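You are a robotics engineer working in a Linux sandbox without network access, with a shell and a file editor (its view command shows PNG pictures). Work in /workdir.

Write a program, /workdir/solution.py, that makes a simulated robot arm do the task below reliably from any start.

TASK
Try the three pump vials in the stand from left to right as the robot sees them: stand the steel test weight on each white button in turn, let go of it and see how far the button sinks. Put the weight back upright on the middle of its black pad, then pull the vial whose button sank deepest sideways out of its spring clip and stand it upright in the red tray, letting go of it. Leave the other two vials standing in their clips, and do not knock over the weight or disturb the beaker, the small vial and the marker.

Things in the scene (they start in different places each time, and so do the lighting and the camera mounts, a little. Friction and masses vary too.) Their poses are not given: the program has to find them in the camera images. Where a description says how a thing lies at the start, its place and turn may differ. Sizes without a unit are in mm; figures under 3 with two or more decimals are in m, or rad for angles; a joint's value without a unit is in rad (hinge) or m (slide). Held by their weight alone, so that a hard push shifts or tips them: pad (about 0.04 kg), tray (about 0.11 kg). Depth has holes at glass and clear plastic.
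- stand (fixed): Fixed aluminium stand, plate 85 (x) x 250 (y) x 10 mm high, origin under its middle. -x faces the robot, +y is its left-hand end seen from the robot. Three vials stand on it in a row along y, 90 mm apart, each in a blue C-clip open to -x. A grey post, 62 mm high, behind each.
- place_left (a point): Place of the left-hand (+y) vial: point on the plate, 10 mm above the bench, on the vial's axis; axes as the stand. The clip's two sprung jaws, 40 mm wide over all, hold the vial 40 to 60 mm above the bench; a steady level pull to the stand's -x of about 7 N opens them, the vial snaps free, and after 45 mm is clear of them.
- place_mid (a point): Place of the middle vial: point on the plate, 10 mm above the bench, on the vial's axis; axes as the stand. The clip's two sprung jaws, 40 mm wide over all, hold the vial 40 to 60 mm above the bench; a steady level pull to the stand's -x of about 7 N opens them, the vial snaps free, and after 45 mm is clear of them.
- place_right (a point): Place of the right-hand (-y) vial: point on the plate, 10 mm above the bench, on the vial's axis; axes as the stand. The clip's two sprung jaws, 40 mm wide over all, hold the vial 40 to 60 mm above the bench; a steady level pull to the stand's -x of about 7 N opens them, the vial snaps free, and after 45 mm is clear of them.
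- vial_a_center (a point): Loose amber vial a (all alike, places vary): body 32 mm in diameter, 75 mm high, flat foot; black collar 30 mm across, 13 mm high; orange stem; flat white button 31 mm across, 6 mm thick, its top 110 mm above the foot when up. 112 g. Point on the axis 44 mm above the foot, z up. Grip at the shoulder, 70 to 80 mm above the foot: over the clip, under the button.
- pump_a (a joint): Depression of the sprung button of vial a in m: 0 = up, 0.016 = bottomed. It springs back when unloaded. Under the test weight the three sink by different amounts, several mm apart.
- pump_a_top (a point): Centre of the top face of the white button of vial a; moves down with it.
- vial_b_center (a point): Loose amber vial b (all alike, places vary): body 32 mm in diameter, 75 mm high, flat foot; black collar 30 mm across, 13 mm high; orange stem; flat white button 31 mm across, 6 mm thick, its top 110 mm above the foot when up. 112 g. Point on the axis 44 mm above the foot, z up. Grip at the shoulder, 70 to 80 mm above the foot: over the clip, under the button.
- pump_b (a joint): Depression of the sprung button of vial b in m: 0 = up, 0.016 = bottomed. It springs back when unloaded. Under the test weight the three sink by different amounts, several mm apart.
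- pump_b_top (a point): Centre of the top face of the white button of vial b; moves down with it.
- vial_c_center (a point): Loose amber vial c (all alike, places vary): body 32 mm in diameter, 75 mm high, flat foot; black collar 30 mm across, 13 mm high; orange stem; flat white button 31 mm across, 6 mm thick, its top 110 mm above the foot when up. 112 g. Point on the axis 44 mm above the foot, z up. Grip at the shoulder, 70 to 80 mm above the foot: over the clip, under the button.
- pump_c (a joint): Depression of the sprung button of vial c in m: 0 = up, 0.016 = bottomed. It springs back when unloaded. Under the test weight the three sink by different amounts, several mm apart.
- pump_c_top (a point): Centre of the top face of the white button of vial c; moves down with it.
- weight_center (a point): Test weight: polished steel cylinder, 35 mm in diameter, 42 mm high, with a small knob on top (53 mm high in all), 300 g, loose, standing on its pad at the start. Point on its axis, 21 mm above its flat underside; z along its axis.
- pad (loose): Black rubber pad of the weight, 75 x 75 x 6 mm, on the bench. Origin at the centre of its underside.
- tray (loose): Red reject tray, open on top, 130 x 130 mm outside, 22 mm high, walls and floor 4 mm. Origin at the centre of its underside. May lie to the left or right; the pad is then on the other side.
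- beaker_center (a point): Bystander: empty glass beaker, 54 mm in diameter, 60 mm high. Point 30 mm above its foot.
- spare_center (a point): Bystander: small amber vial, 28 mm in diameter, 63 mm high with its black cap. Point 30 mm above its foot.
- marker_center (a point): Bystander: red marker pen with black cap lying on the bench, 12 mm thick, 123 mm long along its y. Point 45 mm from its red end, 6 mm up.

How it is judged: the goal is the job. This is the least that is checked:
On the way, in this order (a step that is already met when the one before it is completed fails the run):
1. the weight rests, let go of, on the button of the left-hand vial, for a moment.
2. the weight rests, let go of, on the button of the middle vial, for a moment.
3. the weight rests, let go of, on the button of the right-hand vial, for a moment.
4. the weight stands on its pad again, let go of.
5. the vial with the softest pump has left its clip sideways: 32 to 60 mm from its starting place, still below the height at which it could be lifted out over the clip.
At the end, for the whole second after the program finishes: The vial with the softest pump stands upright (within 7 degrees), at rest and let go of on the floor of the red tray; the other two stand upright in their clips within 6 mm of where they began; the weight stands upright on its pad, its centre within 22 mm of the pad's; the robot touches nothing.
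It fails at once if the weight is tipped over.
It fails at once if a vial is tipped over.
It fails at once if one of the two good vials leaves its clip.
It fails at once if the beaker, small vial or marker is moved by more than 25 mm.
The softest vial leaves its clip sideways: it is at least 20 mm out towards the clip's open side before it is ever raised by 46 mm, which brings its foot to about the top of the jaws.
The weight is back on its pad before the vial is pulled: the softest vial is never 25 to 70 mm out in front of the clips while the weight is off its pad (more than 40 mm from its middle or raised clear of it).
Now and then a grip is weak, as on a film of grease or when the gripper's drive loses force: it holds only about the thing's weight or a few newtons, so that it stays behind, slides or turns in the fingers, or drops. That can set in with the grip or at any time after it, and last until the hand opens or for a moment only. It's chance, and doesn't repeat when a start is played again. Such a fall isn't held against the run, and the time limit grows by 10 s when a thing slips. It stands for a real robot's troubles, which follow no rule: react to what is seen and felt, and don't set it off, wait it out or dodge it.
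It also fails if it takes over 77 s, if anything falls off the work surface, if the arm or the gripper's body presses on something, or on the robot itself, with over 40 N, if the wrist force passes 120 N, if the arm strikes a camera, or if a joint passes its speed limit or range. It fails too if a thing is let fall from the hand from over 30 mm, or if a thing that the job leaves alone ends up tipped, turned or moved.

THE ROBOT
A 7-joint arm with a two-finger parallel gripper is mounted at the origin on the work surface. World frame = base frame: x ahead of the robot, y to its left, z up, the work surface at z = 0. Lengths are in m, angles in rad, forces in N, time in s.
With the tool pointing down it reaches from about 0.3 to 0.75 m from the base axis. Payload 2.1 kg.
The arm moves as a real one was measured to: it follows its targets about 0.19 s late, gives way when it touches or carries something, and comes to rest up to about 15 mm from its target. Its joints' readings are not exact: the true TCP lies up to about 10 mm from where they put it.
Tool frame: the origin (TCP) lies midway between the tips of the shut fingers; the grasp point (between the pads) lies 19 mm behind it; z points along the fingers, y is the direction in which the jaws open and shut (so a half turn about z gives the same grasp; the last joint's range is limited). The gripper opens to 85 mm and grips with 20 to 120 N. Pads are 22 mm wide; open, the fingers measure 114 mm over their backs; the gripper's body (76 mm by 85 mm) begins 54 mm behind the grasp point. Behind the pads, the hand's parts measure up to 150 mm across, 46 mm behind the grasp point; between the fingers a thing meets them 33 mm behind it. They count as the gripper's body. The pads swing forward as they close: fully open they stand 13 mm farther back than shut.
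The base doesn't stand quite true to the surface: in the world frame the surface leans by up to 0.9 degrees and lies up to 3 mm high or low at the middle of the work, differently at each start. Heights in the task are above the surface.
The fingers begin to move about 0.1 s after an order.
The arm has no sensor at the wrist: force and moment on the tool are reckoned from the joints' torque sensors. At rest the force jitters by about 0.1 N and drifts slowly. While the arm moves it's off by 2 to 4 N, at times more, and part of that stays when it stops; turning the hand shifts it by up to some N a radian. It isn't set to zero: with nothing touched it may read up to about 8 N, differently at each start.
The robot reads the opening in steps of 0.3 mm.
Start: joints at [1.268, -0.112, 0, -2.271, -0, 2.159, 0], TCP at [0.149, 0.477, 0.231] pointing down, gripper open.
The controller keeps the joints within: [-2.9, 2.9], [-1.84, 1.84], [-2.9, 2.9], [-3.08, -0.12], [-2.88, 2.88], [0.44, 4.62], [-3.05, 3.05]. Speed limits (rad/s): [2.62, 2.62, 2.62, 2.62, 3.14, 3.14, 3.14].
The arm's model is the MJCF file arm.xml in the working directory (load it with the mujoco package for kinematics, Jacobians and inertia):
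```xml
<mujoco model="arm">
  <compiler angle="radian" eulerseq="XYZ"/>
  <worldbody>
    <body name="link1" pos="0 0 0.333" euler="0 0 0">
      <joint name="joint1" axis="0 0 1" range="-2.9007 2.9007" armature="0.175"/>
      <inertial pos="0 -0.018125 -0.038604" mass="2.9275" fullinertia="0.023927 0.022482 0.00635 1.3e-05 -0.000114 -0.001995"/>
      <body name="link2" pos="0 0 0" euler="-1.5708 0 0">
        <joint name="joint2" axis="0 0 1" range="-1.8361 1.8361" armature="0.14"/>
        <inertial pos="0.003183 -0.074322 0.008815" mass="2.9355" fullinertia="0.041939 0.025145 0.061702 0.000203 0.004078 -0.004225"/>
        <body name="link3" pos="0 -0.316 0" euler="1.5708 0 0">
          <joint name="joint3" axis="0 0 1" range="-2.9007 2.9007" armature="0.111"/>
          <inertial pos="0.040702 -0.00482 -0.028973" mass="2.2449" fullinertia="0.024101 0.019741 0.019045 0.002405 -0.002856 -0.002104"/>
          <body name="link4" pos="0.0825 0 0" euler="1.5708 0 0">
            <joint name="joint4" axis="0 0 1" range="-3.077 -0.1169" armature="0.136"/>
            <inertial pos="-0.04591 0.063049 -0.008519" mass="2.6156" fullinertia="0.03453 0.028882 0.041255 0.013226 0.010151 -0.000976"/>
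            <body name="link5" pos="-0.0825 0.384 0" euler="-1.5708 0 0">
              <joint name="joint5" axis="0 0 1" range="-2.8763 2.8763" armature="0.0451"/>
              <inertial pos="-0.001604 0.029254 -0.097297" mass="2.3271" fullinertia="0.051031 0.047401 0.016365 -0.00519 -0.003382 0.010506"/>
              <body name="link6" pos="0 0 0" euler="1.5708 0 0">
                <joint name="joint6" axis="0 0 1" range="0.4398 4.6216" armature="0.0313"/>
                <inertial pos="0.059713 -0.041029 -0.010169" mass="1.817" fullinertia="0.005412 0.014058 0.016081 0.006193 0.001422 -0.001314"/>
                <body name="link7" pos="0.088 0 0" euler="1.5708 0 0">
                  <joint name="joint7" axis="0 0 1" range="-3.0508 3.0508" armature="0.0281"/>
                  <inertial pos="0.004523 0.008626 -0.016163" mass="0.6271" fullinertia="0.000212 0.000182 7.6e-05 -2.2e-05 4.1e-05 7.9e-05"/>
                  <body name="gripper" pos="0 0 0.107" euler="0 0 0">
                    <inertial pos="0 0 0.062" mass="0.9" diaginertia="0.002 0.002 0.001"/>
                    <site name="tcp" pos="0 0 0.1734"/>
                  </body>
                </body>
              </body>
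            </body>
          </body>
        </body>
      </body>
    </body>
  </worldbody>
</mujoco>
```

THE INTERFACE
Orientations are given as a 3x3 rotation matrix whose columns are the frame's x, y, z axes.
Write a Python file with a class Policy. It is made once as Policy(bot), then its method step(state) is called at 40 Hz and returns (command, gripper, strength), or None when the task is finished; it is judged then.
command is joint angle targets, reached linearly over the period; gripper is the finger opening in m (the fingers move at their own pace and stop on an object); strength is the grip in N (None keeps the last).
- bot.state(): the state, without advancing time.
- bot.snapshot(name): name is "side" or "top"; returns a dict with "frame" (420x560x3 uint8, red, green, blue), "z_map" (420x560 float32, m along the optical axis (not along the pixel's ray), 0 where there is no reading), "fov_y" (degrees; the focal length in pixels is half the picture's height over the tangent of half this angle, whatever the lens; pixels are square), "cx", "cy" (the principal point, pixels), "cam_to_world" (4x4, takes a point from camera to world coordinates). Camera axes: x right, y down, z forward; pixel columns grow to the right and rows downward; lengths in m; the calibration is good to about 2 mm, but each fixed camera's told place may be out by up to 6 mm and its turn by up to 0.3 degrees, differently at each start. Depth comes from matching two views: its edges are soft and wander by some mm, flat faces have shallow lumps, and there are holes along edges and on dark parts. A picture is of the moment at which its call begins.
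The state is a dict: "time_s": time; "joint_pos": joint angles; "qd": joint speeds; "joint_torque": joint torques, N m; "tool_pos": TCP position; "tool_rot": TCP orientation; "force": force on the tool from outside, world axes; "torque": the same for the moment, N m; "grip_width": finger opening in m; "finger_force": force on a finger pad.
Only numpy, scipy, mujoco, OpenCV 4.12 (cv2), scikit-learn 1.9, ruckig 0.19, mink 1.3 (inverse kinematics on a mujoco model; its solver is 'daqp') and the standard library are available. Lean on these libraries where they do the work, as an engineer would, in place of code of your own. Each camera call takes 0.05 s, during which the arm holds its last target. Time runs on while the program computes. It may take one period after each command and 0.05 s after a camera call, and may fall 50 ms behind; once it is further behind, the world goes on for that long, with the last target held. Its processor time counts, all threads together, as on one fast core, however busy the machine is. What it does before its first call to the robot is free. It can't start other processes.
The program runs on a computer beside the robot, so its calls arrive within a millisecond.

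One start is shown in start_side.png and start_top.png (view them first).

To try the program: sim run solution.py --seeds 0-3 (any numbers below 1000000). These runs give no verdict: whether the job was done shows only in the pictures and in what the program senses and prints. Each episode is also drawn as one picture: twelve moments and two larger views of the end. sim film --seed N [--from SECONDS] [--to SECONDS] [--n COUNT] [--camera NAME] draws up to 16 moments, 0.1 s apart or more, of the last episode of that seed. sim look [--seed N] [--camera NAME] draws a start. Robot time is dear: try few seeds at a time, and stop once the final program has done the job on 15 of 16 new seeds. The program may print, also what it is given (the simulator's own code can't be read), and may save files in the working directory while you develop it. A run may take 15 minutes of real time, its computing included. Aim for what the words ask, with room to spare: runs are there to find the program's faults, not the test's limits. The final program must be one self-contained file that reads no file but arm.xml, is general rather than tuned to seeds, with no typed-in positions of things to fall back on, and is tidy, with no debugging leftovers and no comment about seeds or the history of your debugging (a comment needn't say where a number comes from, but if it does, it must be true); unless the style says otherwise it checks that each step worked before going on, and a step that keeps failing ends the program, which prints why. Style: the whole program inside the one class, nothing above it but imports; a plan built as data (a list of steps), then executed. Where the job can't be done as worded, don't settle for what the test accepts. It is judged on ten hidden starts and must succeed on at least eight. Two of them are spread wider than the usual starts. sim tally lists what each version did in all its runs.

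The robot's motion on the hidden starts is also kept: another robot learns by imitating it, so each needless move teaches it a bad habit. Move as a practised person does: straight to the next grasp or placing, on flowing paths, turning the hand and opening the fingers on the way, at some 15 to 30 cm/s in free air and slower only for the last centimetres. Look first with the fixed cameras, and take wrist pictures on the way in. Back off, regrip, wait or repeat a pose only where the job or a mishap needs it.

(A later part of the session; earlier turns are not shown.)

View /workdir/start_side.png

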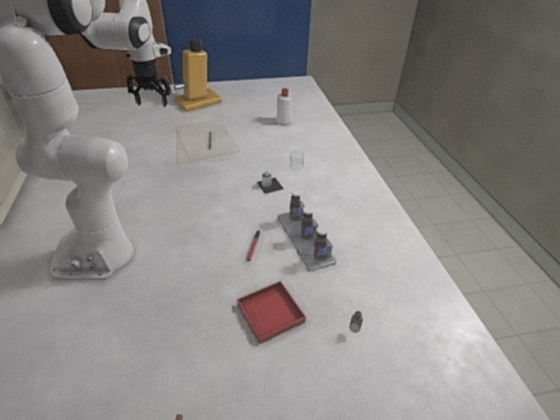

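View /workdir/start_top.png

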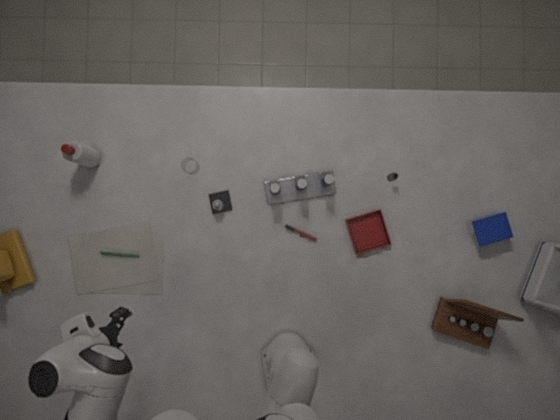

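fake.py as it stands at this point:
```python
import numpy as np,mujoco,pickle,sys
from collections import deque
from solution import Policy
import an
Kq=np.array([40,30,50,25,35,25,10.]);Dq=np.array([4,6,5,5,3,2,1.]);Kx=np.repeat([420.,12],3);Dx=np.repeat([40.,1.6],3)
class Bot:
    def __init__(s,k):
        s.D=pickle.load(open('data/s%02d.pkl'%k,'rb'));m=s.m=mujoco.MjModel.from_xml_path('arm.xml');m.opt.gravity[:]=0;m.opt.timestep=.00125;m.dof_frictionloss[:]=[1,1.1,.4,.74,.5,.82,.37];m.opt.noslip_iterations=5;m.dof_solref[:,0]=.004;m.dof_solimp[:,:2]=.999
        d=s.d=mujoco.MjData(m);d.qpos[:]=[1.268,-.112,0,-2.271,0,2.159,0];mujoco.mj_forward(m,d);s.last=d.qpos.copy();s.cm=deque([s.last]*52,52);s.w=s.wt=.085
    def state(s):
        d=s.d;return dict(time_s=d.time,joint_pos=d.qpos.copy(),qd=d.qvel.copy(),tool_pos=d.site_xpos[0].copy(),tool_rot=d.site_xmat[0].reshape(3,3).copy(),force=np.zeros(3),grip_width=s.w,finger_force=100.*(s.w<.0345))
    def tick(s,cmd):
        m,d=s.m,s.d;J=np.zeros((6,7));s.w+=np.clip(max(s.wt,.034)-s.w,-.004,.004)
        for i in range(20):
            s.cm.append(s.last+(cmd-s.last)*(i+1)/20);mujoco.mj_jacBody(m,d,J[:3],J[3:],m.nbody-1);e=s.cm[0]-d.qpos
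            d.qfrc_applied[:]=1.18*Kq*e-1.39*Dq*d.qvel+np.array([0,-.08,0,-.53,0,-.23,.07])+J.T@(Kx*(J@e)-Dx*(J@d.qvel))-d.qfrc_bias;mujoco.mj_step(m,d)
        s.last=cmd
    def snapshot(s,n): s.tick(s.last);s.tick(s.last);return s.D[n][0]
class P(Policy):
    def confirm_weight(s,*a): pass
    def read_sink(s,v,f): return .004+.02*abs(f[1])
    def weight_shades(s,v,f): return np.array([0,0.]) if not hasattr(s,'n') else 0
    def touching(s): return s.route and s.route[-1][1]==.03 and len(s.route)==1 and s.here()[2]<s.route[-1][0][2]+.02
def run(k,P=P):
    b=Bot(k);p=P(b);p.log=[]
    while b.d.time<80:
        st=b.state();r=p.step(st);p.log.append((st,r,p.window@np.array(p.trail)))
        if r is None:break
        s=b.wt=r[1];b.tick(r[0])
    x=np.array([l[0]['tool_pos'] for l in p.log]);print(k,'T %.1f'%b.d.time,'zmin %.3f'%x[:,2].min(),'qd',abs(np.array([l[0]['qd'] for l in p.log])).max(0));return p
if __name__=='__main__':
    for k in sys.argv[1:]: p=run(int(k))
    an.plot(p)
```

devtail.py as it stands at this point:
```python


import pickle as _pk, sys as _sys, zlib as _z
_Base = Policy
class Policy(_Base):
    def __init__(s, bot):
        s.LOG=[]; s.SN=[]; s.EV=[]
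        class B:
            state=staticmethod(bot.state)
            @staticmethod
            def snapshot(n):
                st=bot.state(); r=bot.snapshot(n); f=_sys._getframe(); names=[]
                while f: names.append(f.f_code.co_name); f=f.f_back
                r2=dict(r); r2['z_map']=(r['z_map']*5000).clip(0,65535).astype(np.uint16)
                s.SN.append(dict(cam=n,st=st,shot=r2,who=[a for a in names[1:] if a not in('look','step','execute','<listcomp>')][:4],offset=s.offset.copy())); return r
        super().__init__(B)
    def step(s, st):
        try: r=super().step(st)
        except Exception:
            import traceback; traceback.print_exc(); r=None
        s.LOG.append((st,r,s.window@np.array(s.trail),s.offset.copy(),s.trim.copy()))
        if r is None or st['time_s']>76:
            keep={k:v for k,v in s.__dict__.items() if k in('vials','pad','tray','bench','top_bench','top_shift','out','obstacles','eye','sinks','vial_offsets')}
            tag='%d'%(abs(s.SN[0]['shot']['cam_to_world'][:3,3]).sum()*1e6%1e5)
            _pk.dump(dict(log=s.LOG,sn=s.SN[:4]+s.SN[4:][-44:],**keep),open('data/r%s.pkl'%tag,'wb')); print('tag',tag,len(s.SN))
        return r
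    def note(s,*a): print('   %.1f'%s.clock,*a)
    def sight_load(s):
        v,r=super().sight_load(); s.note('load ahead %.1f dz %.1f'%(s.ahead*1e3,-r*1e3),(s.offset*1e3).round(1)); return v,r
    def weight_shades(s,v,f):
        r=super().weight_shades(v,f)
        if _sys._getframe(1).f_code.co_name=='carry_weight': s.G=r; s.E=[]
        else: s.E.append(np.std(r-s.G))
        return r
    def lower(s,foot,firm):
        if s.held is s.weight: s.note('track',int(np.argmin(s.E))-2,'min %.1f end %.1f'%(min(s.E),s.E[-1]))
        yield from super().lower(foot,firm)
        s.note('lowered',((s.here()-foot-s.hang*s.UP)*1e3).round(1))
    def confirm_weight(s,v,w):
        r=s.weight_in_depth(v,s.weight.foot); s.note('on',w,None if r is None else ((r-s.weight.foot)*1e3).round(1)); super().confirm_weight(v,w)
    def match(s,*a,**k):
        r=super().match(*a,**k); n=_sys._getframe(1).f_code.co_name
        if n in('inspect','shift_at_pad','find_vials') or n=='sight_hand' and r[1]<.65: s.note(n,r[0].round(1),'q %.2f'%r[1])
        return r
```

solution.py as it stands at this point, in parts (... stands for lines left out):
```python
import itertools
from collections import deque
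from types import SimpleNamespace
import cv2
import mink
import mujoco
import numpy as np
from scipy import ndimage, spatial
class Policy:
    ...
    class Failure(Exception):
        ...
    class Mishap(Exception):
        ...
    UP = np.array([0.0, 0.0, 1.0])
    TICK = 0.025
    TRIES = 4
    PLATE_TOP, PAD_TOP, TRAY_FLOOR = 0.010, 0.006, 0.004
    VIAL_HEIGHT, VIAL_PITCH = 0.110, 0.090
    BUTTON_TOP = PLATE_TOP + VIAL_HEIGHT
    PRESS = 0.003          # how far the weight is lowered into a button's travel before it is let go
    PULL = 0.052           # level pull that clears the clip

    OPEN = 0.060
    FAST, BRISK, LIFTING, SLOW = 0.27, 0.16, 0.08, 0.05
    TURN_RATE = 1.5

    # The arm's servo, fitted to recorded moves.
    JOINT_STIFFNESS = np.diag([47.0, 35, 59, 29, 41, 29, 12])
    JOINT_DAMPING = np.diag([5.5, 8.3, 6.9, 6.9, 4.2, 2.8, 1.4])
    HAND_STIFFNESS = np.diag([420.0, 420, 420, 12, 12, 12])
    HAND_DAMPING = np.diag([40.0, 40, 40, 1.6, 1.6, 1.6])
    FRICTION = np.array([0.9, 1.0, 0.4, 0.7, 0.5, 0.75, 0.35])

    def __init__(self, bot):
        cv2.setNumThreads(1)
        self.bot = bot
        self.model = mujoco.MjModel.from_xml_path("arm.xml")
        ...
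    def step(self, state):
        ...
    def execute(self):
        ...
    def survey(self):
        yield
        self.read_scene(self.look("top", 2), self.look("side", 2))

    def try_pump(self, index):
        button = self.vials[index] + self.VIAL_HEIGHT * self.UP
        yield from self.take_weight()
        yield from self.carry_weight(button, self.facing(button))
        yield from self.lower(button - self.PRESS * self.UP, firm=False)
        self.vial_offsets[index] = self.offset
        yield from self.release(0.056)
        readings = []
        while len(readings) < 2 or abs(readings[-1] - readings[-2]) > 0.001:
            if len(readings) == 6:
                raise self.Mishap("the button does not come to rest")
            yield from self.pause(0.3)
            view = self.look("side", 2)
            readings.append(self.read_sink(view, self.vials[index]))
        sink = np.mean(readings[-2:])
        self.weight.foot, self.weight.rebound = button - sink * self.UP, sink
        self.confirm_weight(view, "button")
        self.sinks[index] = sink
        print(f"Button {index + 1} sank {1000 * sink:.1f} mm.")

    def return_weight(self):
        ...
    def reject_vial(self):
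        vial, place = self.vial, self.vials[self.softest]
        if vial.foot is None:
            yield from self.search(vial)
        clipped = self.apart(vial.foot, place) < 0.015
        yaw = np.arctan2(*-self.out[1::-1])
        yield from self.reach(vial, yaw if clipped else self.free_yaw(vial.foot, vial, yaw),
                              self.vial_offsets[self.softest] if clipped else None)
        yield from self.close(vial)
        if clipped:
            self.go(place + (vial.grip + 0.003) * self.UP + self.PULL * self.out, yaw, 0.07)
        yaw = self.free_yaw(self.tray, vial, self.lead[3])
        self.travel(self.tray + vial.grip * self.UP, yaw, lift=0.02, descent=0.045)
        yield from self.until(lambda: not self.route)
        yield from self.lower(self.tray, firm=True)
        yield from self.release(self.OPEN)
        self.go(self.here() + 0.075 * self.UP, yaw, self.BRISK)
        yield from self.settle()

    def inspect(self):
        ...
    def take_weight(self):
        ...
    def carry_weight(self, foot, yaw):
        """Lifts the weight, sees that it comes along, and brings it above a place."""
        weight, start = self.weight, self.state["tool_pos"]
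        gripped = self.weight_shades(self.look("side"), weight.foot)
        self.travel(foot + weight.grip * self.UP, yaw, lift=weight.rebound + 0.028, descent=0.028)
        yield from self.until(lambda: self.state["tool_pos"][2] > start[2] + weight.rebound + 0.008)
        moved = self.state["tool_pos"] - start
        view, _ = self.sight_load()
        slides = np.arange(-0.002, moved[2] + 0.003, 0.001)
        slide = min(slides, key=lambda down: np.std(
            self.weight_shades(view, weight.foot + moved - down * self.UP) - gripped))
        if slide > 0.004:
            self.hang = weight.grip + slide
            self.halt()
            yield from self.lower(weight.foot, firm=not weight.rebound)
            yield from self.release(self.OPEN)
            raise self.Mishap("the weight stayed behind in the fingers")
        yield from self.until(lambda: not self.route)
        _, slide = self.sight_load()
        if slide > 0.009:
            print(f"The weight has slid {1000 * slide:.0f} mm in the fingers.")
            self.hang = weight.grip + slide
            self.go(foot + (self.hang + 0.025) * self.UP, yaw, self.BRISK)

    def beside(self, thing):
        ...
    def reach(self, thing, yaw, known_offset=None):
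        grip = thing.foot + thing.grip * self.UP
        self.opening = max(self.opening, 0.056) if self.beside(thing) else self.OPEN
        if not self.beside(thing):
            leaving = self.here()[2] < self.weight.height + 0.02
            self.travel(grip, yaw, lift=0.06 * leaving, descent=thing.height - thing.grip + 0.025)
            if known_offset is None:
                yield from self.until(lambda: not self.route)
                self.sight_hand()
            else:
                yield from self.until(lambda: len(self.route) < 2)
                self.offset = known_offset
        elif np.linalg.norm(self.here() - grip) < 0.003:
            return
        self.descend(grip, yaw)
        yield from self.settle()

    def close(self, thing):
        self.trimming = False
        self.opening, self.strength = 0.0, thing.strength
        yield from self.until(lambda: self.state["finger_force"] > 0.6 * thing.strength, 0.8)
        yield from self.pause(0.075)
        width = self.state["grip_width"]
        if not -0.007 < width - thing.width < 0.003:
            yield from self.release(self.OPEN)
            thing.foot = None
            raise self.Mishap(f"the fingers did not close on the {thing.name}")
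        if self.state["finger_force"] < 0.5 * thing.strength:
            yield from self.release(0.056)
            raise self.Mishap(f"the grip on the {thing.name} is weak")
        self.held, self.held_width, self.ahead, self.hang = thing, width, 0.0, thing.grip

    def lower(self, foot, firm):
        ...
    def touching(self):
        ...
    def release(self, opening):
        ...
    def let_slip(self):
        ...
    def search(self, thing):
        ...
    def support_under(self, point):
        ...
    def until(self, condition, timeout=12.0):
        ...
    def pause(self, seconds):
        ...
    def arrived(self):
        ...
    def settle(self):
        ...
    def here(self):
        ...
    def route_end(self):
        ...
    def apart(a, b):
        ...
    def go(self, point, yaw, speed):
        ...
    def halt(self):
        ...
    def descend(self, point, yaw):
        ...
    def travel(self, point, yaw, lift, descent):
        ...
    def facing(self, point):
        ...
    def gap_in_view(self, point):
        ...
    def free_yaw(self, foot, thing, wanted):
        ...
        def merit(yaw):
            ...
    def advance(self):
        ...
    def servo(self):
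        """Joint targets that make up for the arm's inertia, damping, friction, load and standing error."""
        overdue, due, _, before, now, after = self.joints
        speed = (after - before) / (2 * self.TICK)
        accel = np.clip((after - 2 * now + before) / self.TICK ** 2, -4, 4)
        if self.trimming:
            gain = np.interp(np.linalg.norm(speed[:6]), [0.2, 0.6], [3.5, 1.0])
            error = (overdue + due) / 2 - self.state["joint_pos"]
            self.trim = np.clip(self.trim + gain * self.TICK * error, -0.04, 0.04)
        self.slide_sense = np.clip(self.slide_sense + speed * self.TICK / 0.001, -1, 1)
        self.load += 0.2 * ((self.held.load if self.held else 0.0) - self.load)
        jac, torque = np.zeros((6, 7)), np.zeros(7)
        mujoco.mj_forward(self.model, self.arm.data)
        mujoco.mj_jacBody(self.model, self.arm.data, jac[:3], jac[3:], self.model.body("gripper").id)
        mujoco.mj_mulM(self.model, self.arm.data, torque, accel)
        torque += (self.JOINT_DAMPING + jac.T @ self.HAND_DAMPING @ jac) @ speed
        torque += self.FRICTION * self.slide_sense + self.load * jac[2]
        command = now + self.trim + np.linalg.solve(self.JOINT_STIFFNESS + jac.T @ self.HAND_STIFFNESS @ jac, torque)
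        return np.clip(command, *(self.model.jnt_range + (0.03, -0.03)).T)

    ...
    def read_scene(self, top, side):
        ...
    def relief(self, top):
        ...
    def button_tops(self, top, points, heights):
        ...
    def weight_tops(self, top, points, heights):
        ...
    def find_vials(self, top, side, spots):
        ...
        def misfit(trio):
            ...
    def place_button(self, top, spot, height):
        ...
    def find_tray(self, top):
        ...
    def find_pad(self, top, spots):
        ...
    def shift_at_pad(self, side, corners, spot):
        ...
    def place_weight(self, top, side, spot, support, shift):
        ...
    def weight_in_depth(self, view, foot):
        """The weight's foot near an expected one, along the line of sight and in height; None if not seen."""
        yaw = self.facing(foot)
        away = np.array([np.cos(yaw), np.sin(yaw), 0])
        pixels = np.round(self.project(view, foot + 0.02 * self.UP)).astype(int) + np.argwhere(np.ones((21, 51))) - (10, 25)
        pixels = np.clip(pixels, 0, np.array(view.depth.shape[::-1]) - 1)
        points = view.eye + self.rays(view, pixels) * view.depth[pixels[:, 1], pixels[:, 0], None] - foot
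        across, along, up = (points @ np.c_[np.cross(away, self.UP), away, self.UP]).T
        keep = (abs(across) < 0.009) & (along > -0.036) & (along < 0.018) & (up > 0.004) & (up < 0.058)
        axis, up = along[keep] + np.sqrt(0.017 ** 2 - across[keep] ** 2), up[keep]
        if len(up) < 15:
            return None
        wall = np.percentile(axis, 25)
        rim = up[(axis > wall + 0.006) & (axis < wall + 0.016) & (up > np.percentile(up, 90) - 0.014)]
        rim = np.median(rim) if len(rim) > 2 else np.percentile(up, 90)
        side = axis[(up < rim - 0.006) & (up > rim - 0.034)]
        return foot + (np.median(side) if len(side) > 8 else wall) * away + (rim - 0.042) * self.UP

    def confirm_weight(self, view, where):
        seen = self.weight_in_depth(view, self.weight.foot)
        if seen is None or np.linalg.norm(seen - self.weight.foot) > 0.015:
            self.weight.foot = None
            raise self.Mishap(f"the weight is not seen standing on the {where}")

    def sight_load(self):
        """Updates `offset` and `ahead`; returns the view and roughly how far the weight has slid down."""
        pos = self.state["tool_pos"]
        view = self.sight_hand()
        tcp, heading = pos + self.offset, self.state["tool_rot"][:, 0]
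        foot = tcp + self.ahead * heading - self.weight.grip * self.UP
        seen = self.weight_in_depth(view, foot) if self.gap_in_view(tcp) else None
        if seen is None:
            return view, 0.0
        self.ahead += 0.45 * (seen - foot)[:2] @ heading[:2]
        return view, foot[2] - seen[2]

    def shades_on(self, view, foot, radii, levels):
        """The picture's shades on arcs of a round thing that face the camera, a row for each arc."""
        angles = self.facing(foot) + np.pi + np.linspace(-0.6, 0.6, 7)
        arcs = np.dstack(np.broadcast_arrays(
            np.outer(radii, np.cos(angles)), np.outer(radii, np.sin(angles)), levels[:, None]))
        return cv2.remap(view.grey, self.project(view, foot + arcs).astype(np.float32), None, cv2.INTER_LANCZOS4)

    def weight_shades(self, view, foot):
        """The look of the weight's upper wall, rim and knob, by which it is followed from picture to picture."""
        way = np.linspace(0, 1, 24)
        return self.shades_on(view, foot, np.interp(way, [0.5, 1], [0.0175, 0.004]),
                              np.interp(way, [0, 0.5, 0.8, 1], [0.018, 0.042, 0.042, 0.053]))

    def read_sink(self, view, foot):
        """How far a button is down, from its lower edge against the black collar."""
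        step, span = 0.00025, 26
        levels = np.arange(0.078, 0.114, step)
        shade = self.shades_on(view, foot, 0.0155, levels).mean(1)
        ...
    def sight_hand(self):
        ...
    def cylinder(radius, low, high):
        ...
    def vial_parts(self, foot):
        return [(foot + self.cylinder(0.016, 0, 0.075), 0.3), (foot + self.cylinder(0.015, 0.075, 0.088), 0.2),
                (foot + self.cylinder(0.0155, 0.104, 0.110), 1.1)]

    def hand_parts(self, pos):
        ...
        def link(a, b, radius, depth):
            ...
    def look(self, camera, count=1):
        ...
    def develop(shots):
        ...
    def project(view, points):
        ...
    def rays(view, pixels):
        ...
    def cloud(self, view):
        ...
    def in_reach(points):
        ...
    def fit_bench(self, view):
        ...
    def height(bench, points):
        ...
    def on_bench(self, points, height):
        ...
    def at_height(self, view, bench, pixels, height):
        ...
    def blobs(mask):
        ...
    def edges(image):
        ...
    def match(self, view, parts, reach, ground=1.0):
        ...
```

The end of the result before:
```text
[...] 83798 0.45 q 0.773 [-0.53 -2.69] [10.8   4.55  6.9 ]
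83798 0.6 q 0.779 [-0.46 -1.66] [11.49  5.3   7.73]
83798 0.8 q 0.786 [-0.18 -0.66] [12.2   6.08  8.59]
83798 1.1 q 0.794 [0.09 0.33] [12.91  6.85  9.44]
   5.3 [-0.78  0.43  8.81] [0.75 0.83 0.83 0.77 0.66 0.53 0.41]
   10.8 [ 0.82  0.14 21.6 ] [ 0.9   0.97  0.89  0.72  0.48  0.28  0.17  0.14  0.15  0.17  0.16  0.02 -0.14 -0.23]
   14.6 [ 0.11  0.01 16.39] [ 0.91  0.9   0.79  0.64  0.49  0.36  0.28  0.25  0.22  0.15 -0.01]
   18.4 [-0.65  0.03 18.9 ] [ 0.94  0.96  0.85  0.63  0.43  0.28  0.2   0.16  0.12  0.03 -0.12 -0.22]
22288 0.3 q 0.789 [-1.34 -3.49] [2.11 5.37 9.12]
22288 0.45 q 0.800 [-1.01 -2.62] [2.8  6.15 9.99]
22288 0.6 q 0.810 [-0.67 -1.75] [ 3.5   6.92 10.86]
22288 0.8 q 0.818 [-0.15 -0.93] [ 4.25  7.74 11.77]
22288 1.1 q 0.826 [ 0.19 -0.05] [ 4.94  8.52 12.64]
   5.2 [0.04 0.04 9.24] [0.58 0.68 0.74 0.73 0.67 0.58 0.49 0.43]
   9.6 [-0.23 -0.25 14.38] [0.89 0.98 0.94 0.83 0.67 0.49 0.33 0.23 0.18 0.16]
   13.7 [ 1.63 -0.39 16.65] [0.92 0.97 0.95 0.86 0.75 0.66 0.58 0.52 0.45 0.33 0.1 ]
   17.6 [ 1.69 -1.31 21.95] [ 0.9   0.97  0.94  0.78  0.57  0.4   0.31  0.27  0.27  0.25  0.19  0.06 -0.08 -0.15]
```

```bash
cd /workdir; cat > ed.py <<'E'
s=open('solution.py').read()
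def R(a,b):
    global s
    assert s.count(a)==1,(s.count(a),a); s=s.replace(a,b); open('solution.py','w').write(s)
E
python - <<'E'
from ed import R
R("(foot + self.cylinder(0.0155, 0.104, 0.110), 1.1)]","(foot + self.cylinder(0.0155, 0.104, 0.110), 0.7), (foot + self.cylinder(0.0155, 0.110, 0.110), 1.1)]")
R('''        gripped = self.weight_shades(self.look("side"), weight.foot)
''','''        gripped = self.look("side")
''')
R('''weight.rebound + 0.008)
        moved = self.state["tool_pos"] - start
        view, _ = self.sight_load()
        slides = np.arange(-0.002, moved[2] + 0.003, 0.001)
        slide = min(slides, key=lambda down: np.std(
            self.weight_shades(view, weight.foot + moved - down * self.UP) - gripped))
        if slide > 0.004:
''','''max(weight.rebound + 0.008, 0.011))
        moved = self.state["tool_pos"] - start
        slide = self.track_slide(gripped, self.sight_load()[0], moved)
        if slide > 0.0045:
''')
R('''        yield from self.until(lambda: not self.route)
        _, slide = self.sight_load()
''','''        yield from self.until(lambda: not self.route)
        slide = self.sight_load()[1] if self.apart(foot, weight.foot) > 1.2 * self.VIAL_PITCH else 0.0
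''')
R("if slide > 0.009:","if slide > 0.007:")
R('''    def weight_shades(self, view, foot):
        """The look of the weight's upper wall, rim and knob, by which it is followed from picture to picture."""
        way = np.linspace(0, 1, 24)
        return self.shades_on(view, foot, np.interp(way, [0.5, 1], [0.0175, 0.004]),
                              np.interp(way, [0, 0.5, 0.8, 1], [0.018, 0.042, 0.042, 0.053]))
''','''    def track_slide(self, before, after, moved):
        """How far the weight fell behind a hand that moved between two views, by the look of its rim and knob."""
        way = np.linspace(0, 1, 24)
        radii = np.interp(way, [0.5, 1], [0.0175, 0.004])
        levels = np.interp(way, [0, 0.5, 0.8, 1], [0.018, 0.042, 0.042, 0.053])
        foot, slides = self.weight.foot, np.arange(0, moved[2] + 0.002, 0.001)
        looks = [self.shades_on(after, foot + moved - slide * self.UP, radii, levels).ravel() for slide in slides]
        likeness = np.corrcoef(self.shades_on(before, foot, radii, levels).ravel(), looks)[0, 1:]
        return slides[likeness.argmax()] if likeness.max() > max(0.65, likeness[0] + 0.15) else 0.0
''')
R("return view, foot[2] - seen[2]","return view, foot[2] - seen[2]")
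R("(rim - 0.042) * self.UP","(rim - 0.044) * self.UP")
R("if slide > 0.007:","if slide > 0.010:")
R("self.ahead += 0.45 *","self.ahead += 0.35 *")
R('''        yield from self.release(0.056)
        readings = []''','''        stood = self.held_foot()
        yield from self.release(0.056)
        readings = []''')
R("self.weight.foot, self.weight.rebound = button - sink * self.UP, sink","self.weight.foot, self.weight.rebound = np.append(stood[:2], button[2] - sink), sink")
R('''            raise self.Mishap(f"the weight is not seen standing on the {where}")
''','''            raise self.Mishap(f"the weight is not seen standing on the {where}")
        self.weight.foot = self.weight.foot + 0.3 * (seen - self.weight.foot) * (1, 1, 0)
''')
R('''        elif np.linalg.norm(self.here() - grip) < 0.003:
            return
''','''        elif self.apart(self.here(), grip) < 0.005:
            if abs(self.here()[2] - grip[2]) < 0.003:
                return
            grip[:2] = self.route_end()[:2]
''')
R('''        self.held, self.held_width, self.ahead, self.hang = thing, width, 0.0, thing.grip
''','''        self.held, self.held_width, self.hang = thing, width, thing.grip
        self.ahead = (thing.foot - self.here())[:2] @ self.state["tool_rot"][:2, 0]

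    def held_foot(self):
        return self.here() + self.ahead * self.state["tool_rot"][:, 0] - self.hang * self.UP
''')
R('''        pos = self.state["tool_pos"]
        view = self.sight_hand()
        tcp, heading = pos + self.offset, self.state["tool_rot"][:, 0]
        foot = tcp + self.ahead * heading - self.weight.grip * self.UP
        seen = self.weight_in_depth(view, foot) if self.gap_in_view(tcp) else None
''','''        view = self.sight_hand()
        foot = self.held_foot()
        seen = self.weight_in_depth(view, foot) if self.gap_in_view(foot) else None
''')
R("(seen - foot)[:2] @ heading[:2]",'(seen - foot)[:2] @ self.state["tool_rot"][:2, 0]')
R('''        yield
        self.read_scene(self.look("top", 2), self.look("side", 2))
''','''        self.read_scene(self.look("top", 2), self.look("side", 2))
        yield
''')
R('''            gain = np.interp(np.linalg.norm(speed[:6]), [0.2, 0.6], [3.5, 1.0])
            error = (overdue + due) / 2 - self.state["joint_pos"]
            self.trim = np.clip(self.trim + gain * self.TICK * error, -0.04, 0.04)
        self.slide_sense = np.clip(self.slide_sense + speed * self.TICK / 0.001, -1, 1)
''','''            error = (overdue + due) / 2 - self.state["joint_pos"]
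            gain = np.interp(np.linalg.norm(speed[:6]), [0.2, 0.6], self.G[:2])
            gain = gain * np.where(self.slide_sense * np.sign(error) > 0.95, 1.0, self.G[2])
            self.trim = np.clip(self.trim + gain * self.TICK * error, -0.04, 0.04)
            self.slide_sense = np.clip(self.slide_sense + (speed + self.G[3] * error) * self.TICK / self.G[4], -1, 1)
''')
R("    TRIES = 4\n","    TRIES = 4\n    G = (3.5, 1.0, 1.0, 0.0, 0.001)\n")
s=open('fake.py').read()
s=s.replace("def weight_shades(s,v,f): return np.array([0,0.]) if not hasattr(s,'n') else 0","def track_slide(s,*a): return 0\n    def inspect(s): yield\n    def sight_load(s): s.look('side');return None,0")
s=s.replace("-d.qfrc_bias;","-d.qfrc_bias-J[2]*s.load;").replace("s.w=s.wt=.085","s.w=s.wt=.085;s.load=0").replace("s=b.wt=r[1];","b.wt=r[1];b.load+=.2*((p.held.load if p.held else 0)-b.load);").replace("def __init__(s,k):","def __init__(s,k,fs=1):").replace("[1,1.1,.4,.74,.5,.82,.37]","fs*np.array([1,1.1,.4,.74,.5,.82,.37])").replace("def run(k,P=P):\n    b=Bot(k)","def run(k,P=P,fs=1):\n    b=Bot(k,fs)")
open('fake.py','w').write(s)
E
cat > tune.py <<'E'
import fake,numpy as np,io,contextlib,sys
from multiprocessing import Pool
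def ev(G):
    o=[]
    for fs in(.75,1,1.25):
        L=[];Z=[];T=[];W=[]
        for k in(2,4):
            class Q(fake.P): pass
            Q.G=G[:5];Q.FRICTION=fake.P.FRICTION*G[5];Q.JOINT_DAMPING=fake.P.JOINT_DAMPING*G[6];Q.HAND_DAMPING=fake.P.HAND_DAMPING*G[6]
            with contextlib.redirect_stdout(io.StringIO()): p=fake.run(k,Q,fs)
            x=np.array([l[0]['tool_pos'] for l in p.log]);r=np.array([l[2][:3] for l in p.log]);w=np.array([l[0]['finger_force'] for l in p.log])
            st=np.r_[np.zeros(6,bool),np.linalg.norm((r[6:]-r[:-6])[:,:2],axis=1)<5e-4];e=np.linalg.norm((x-r)[:,:2],axis=1)*1e3
            L+=list(e[st]);ev_=np.nonzero(np.diff(w))[0];Z+=list(np.linalg.norm((x-r)[ev_],axis=1)*1e3);T.append(p.log[-1][0]['time_s']);W.append(np.linalg.norm(np.diff(x[:,:2],axis=0),axis=1)[st[1:]].sum()*1e3)
        o.append('lat rms %.1f max %.1f ev %.1f/%.1f wander %.0f T %.1f'%(np.sqrt(np.mean(np.square(L))),max(L),np.mean(Z),max(Z),np.mean(W),np.mean(T)))
    return G,' | '.join(o)
if __name__=='__main__':
    for r in Pool(4).imap(ev,eval(sys.argv[1])): print(*r)
E
export OMP_NUM_THREADS=1; python tune.py "[(3.5,1,1,0,.001,1,1),(3.5,1,1,0,.002,1,1),(3,1,.3,1.5,.001,1,1),(3,1,0,2,.001,1,1),(2,.5,.3,1.5,.001,1,1),(2,.5,.3,3,.002,1,1),(3,0,.5,2,.002,1,1),(2,1,1,2,.002,1,1),(3,.3,.5,2,.002,1,.9),(3,.3,.5,2,.002,.85,1),(3,.3,1,1,.002,1,1.1),(4,2,.5,2,.002,1,1)]"
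```

```text
(3.5, 1, 1, 0, 0.001, 1, 1) lat rms 1.4 max 3.3 ev 1.3/3.8 wander 53 T 25.1 | lat rms 1.3 max 3.4 ev 1.2/3.4 wander 40 T 24.7 | lat rms 1.7 max 4.1 ev 1.5/3.4 wander 51 T 24.5
(3.5, 1, 1, 0, 0.002, 1, 1) lat rms 1.4 max 3.6 ev 1.4/3.3 wander 57 T 25.0 | lat rms 1.3 max 3.4 ev 1.3/3.5 wander 44 T 24.7 | lat rms 1.7 max 4.4 ev 1.5/3.3 wander 50 T 24.5
(3, 1, 0.3, 1.5, 0.001, 1, 1) lat rms 1.3 max 3.6 ev 1.5/3.6 wander 47 T 24.5 | lat rms 1.3 max 4.0 ev 1.4/3.5 wander 32 T 25.4 | lat rms 1.8 max 4.5 ev 1.9/4.0 wander 52 T 25.6
(3, 1, 0, 2, 0.001, 1, 1) lat rms 1.3 max 3.7 ev 1.8/3.0 wander 55 T 25.8 | lat rms 1.4 max 4.0 ev 1.6/3.4 wander 35 T 25.7 | lat rms 1.9 max 4.4 ev 2.2/4.2 wander 53 T 25.8
(2, 0.5, 0.3, 1.5, 0.001, 1, 1) lat rms 1.2 max 2.8 ev 1.4/2.9 wander 44 T 24.6 | lat rms 1.1 max 3.2 ev 1.4/3.3 wander 25 T 24.7 | lat rms 1.5 max 4.0 ev 1.7/4.1 wander 42 T 25.4
(2, 0.5, 0.3, 3, 0.002, 1, 1) lat rms 1.1 max 2.8 ev 1.5/3.3 wander 45 T 24.8 | lat rms 1.1 max 3.2 ev 1.5/3.2 wander 28 T 24.7 | lat rms 1.6 max 4.2 ev 1.7/3.9 wander 42 T 25.4
(3, 0, 0.5, 2, 0.002, 1, 1) lat rms 1.4 max 3.1 ev 1.6/3.1 wander 57 T 25.1 | lat rms 1.0 max 2.8 ev 1.5/3.1 wander 32 T 24.7 | lat rms 1.5 max 4.7 ev 1.7/3.4 wander 46 T 25.2
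(2, 1, 1, 2, 0.002, 1, 1) lat rms 1.3 max 3.5 ev 1.5/3.0 wander 52 T 24.7 | lat rms 1.1 max 4.1 ev 1.0/3.5 wander 33 T 24.7 | lat rms 1.6 max 4.8 ev 1.4/4.0 wander 44 T 24.7
(3, 0.3, 0.5, 2, 0.002, 1, 0.9) lat rms 1.6 max 4.6 ev 1.8/3.6 wander 75 T 26.3 | lat rms 1.8 max 4.5 ev 2.0/3.4 wander 57 T 26.5 | lat rms 2.2 max 5.3 ev 2.5/4.2 wander 73 T 26.5
(3, 0.3, 0.5, 2, 0.002, 0.85, 1) lat rms 1.1 max 2.8 ev 1.4/3.5 wander 38 T 24.8 | lat rms 1.3 max 3.4 ev 1.5/3.2 wander 37 T 25.3 | lat rms 2.0 max 6.2 ev 2.1/3.7 wander 60 T 25.5
(3, 0.3, 1, 1, 0.002, 1, 1.1) lat rms 1.5 max 4.0 ev 1.7/4.4 wander 61 T 25.7 | lat rms 1.0 max 2.7 ev 1.6/4.0 wander 37 T 24.9 | lat rms 1.1 max 3.6 ev 1.3/3.9 wander 38 T 25.0
(4, 2, 0.5, 2, 0.002, 1, 1) lat rms 1.5 max 4.5 ev 1.7/3.5 wander 65 T 25.5 | lat rms 1.6 max 4.9 ev 1.8/3.1 wander 45 T 25.3 | lat rms 2.1 max 5.3 ev 2.1/3.7 wander 65 T 26.5
```

```bash
cd /workdir; export OMP_NUM_THREADS=1; python tune.py "[(2,.5,1,2,.002,1,1.03),(1.6,.5,1,2,.002,1,1.03),(1.6,.5,1,3,.002,1,1.05),(2,.5,.3,2,.002,1,1.03)]"
python - <<'E'
from ed import R
R("self.G[:2])\n            gain = gain * np.where(self.slide_sense * np.sign(error) > 0.95, 1.0, self.G[2])","[1.8, 0.5])")
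R("self.G[3] * error) * self.TICK / self.G[4]","2 * error) * self.TICK / 0.002")
R("    G = (3.5, 1.0, 1.0, 0.0, 0.001)\n","")
R("[5.5, 8.3, 6.9, 6.9, 4.2, 2.8, 1.4]","[5.7, 8.5, 7.1, 7.1, 4.3, 2.9, 1.4]")
R("[40.0, 40, 40,","[41.0, 41, 41,")
s=open('devtail.py').read()
i=s.index('    def weight_shades');j=s.index('    def lower')
s=s[:i]+'''    def track_slide(s,*a):
        r=super().track_slide(*a)
        if r: s.note('track',r)
        return r
    def close(s,t):
        a=s.state['tool_pos']; yield from super().close(t)
        if t is s.vial: s.note('vial close moved',((s.state['tool_pos']-a)*1e3).round(1),((s.here()-t.foot)*1e3).round(1))
'''+s[j:]
s=s.replace("        if s.held is s.weight: s.note('track',int(np.argmin(s.E))-2,'min %.1f end %.1f'%(min(s.E),s.E[-1]))\n","")
s=s.replace("((s.here()-foot-s.hang*s.UP)*1e3)","((s.held_foot()-foot)*1e3)").replace("in('inspect','shift_at_pad','find_vials') or","in('inspect',) or n in('shift_at_pad','find_vials') and r[1]<.7 or")
s=s.replace("s.note('load ahead %.1f dz %.1f'%(s.ahead*1e3,-r*1e3),(s.offset*1e3).round(1))","abs(r)>.005 and s.note('load ahead %.1f dz %.1f'%(s.ahead*1e3,-r*1e3))")
s=s.replace("print('tag',tag,len(s.SN))","print('tag',tag,len(s.SN)); H=[(l[0]['finger_force'],l[0]['grip_width']) for l in s.LOG if 5<l[0]['finger_force']<45]; len(H)>6 and print('low finger force',len(H))")
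open('devtail.py','w').write(s)
E
cat solution.py devtail.py > dev.py; sim run dev.py --seeds 12-15 | tee log.txt; python an.py $(grep -o 'tag [0-9]*' log.txt | cut -c5- | tail -1) >/dev/null
```

View /workdir/o2.png

```text
(2, 0.5, 1, 2, 0.002, 1, 1.03) lat rms 1.2 max 2.4 ev 1.5/3.4 wander 54 T 24.7 | lat rms 0.9 max 2.9 ev 1.2/3.3 wander 29 T 24.7 | lat rms 1.3 max 4.0 ev 1.3/3.9 wander 38 T 24.8
(1.6, 0.5, 1, 2, 0.002, 1, 1.03) lat rms 1.1 max 2.6 ev 1.2/3.1 wander 48 T 24.7 | lat rms 0.9 max 2.9 ev 1.2/3.4 wander 27 T 24.7 | lat rms 1.3 max 3.8 ev 1.5/4.1 wander 36 T 24.9
(1.6, 0.5, 1, 3, 0.002, 1, 1.05) lat rms 1.1 max 2.4 ev 1.3/3.2 wander 49 T 24.7 | lat rms 0.9 max 2.7 ev 1.3/3.5 wander 29 T 25.0 | lat rms 1.3 max 3.7 ev 1.5/4.0 wander 36 T 25.1
(2, 0.5, 0.3, 2, 0.002, 1, 1.03) lat rms 1.2 max 2.8 ev 1.6/3.1 wander 45 T 25.0 | lat rms 1.1 max 2.8 ev 1.5/3.3 wander 27 T 24.8 | lat rms 1.4 max 4.0 ev 1.6/3.8 wander 36 T 24.9
seed 12: ran (30.65 s, 0.07 s of it while the program computed)
  peaks (forces smoothed over 0.04 s; joint_speed as a share of its limit): {'wrist_N': 12.26, 'joint_speed': 0.36}
  printed:
       8.8 lowered [ 1.1 -0.6  1.7]
       9.7 on button [0.  0.1 1.5]
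    Button 1 sank 4.0 mm.
       11.9 lowered [0.6 0.2 0.3]
       12.8 on button [-0.1 -0.2 -1.2]
    Button 2 sank 6.3 mm.
       15.6 lowered [ 0.8 -1.   1. ]
       16.4 on button [ 1.3  3.  -0.4]
    Button 3 sank 9.8 mm.
       20.4 lowered [ 0.3 -1.   5.7]
       20.6 on pad [-0.8 -2.1  1.4]
       24.1 vial close moved [ 0.7 -0.2  0.5] [ 0.2  0.  62.3]
       27.9 lowered [ 0.6  0.5 -0.1]
       29.2 inspect [-0.3  0.5] q 0.71
    Done.
    tag 21683 30
    low finger force 15
seed 13: ran (28.93 s, 0.08 s of it while the program computed)
  peaks (forces smoothed over 0.04 s; joint_speed as a share of its limit): {'wrist_N': 9.32, 'joint_speed': 0.37}
  printed:
       4.2 load ahead 1.9 dz -6.9
       6.3 lowered [0.9 0.5 1.8]
       7.1 on button [1.7 7.2 1.4]
    Button 1 sank 5.5 mm.
       10.1 lowered [ 0.2  0.1 -0. ]
       11.0 on button [0.8 3.3 3.4]
    Button 2 sank 12.3 mm.
       14.1 lowered [0.2 0.3 0.5]
       14.9 on button [-0.1 -0.6 -2.1]
    Button 3 sank 8.0 mm.
       18.9 lowered [ 0.7 -0.4 -2.2]
       19.1 on pad [ -2.4 -11.1   1.6]
       22.3 vial close moved [ 0.  -2.5  0.5] [ 0.  -2.4 62. ]
       26.2 lowered [-0.  -0.9  2.9]
       27.5 inspect [ 1.2 -0.9] q 0.62
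    Done.
    tag 49877 30
seed 14: ran (27.77 s, 0.07 s of it while the program computed)
  peaks (forces smoothed over 0.04 s; joint_speed as a share of its limit): {'wrist_N': 12.98, 'joint_speed': 0.33}
  printed:
       6.4 lowered [ 0.4 -0.6  1.9]
       7.2 on button [ 1.3  3.7 -0.3]
    Button 1 sank 5.6 mm.
       9.9 lowered [1.3 0.9 2.4]
       10.8 on button [-0.2 -0.5  0.1]
    Button 2 sank 3.2 mm.
       13.1 lowered [ 0.2 -0.7  0.4]
       13.9 on button [-0.2 -0.4 -0.7]
    Button 3 sank 10.4 mm.
       18.2 lowered [0.7 0.1 0.5]
       18.4 on pad [-0.  -0.1 -2.7]
       22.2 vial close moved [ 0.9 -0.5  0.5] [ 0.3 -0.4 62.3]
       25.1 lowered [-0.  -0.2 -0.1]
       26.4 inspect [0.9 0.5] q 0.67
    Done.
    tag 31409 30
seed 15: ran (29.89 s, 0.07 s of it while the program computed)
  peaks (forces smoothed over 0.04 s; joint_speed as a share of its limit): {'wrist_N': 10.84, 'joint_speed': 0.39}
  printed:
       5.7 lowered [-0.2  0.1  0.6]
       6.6 on button [ 0.4  1.1 -1.8]
    Button 1 sank 10.0 mm.
       10.0 lowered [0.2 0.6 2.2]
       10.8 on button [ 0.7  2.  -0.8]
    Button 2 sank 3.1 mm.
       11.8 load ahead 1.3 dz -10.6
       11.8 track 0.01
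       12.4 lowered [0.8 0.9 0.3]
    12.7 s, try the right pump: the weight stayed behind in the fingers
       15.6 lowered [ 0.3 -0.9  1. ]
       16.4 on button [ 0.8  1.9 -0.6]
    Button 3 sank 6.6 mm.
       20.3 lowered [-0.2  0.7 -0. ]
       20.6 on pad [-0.2 -1.4 -0.2]
       23.6 vial close moved [0.4 1.3 0.4] [-0.2  1.  62.2]
       27.2 lowered [ 0.6 -0.  -0.5]
       28.5 inspect [2.1 0.1] q 0.58
    Done.
    tag 1455 32
    low finger force 14
seed 12 drawn, picture: /workdir/pics/film_31_12.png
seed 13 drawn, picture: /workdir/pics/film_31_13.png
seed 14 drawn, picture: /workdir/pics/film_31_14.png
seed 15 drawn, picture: /workdir/pics/film_31_15.png
4 run
```

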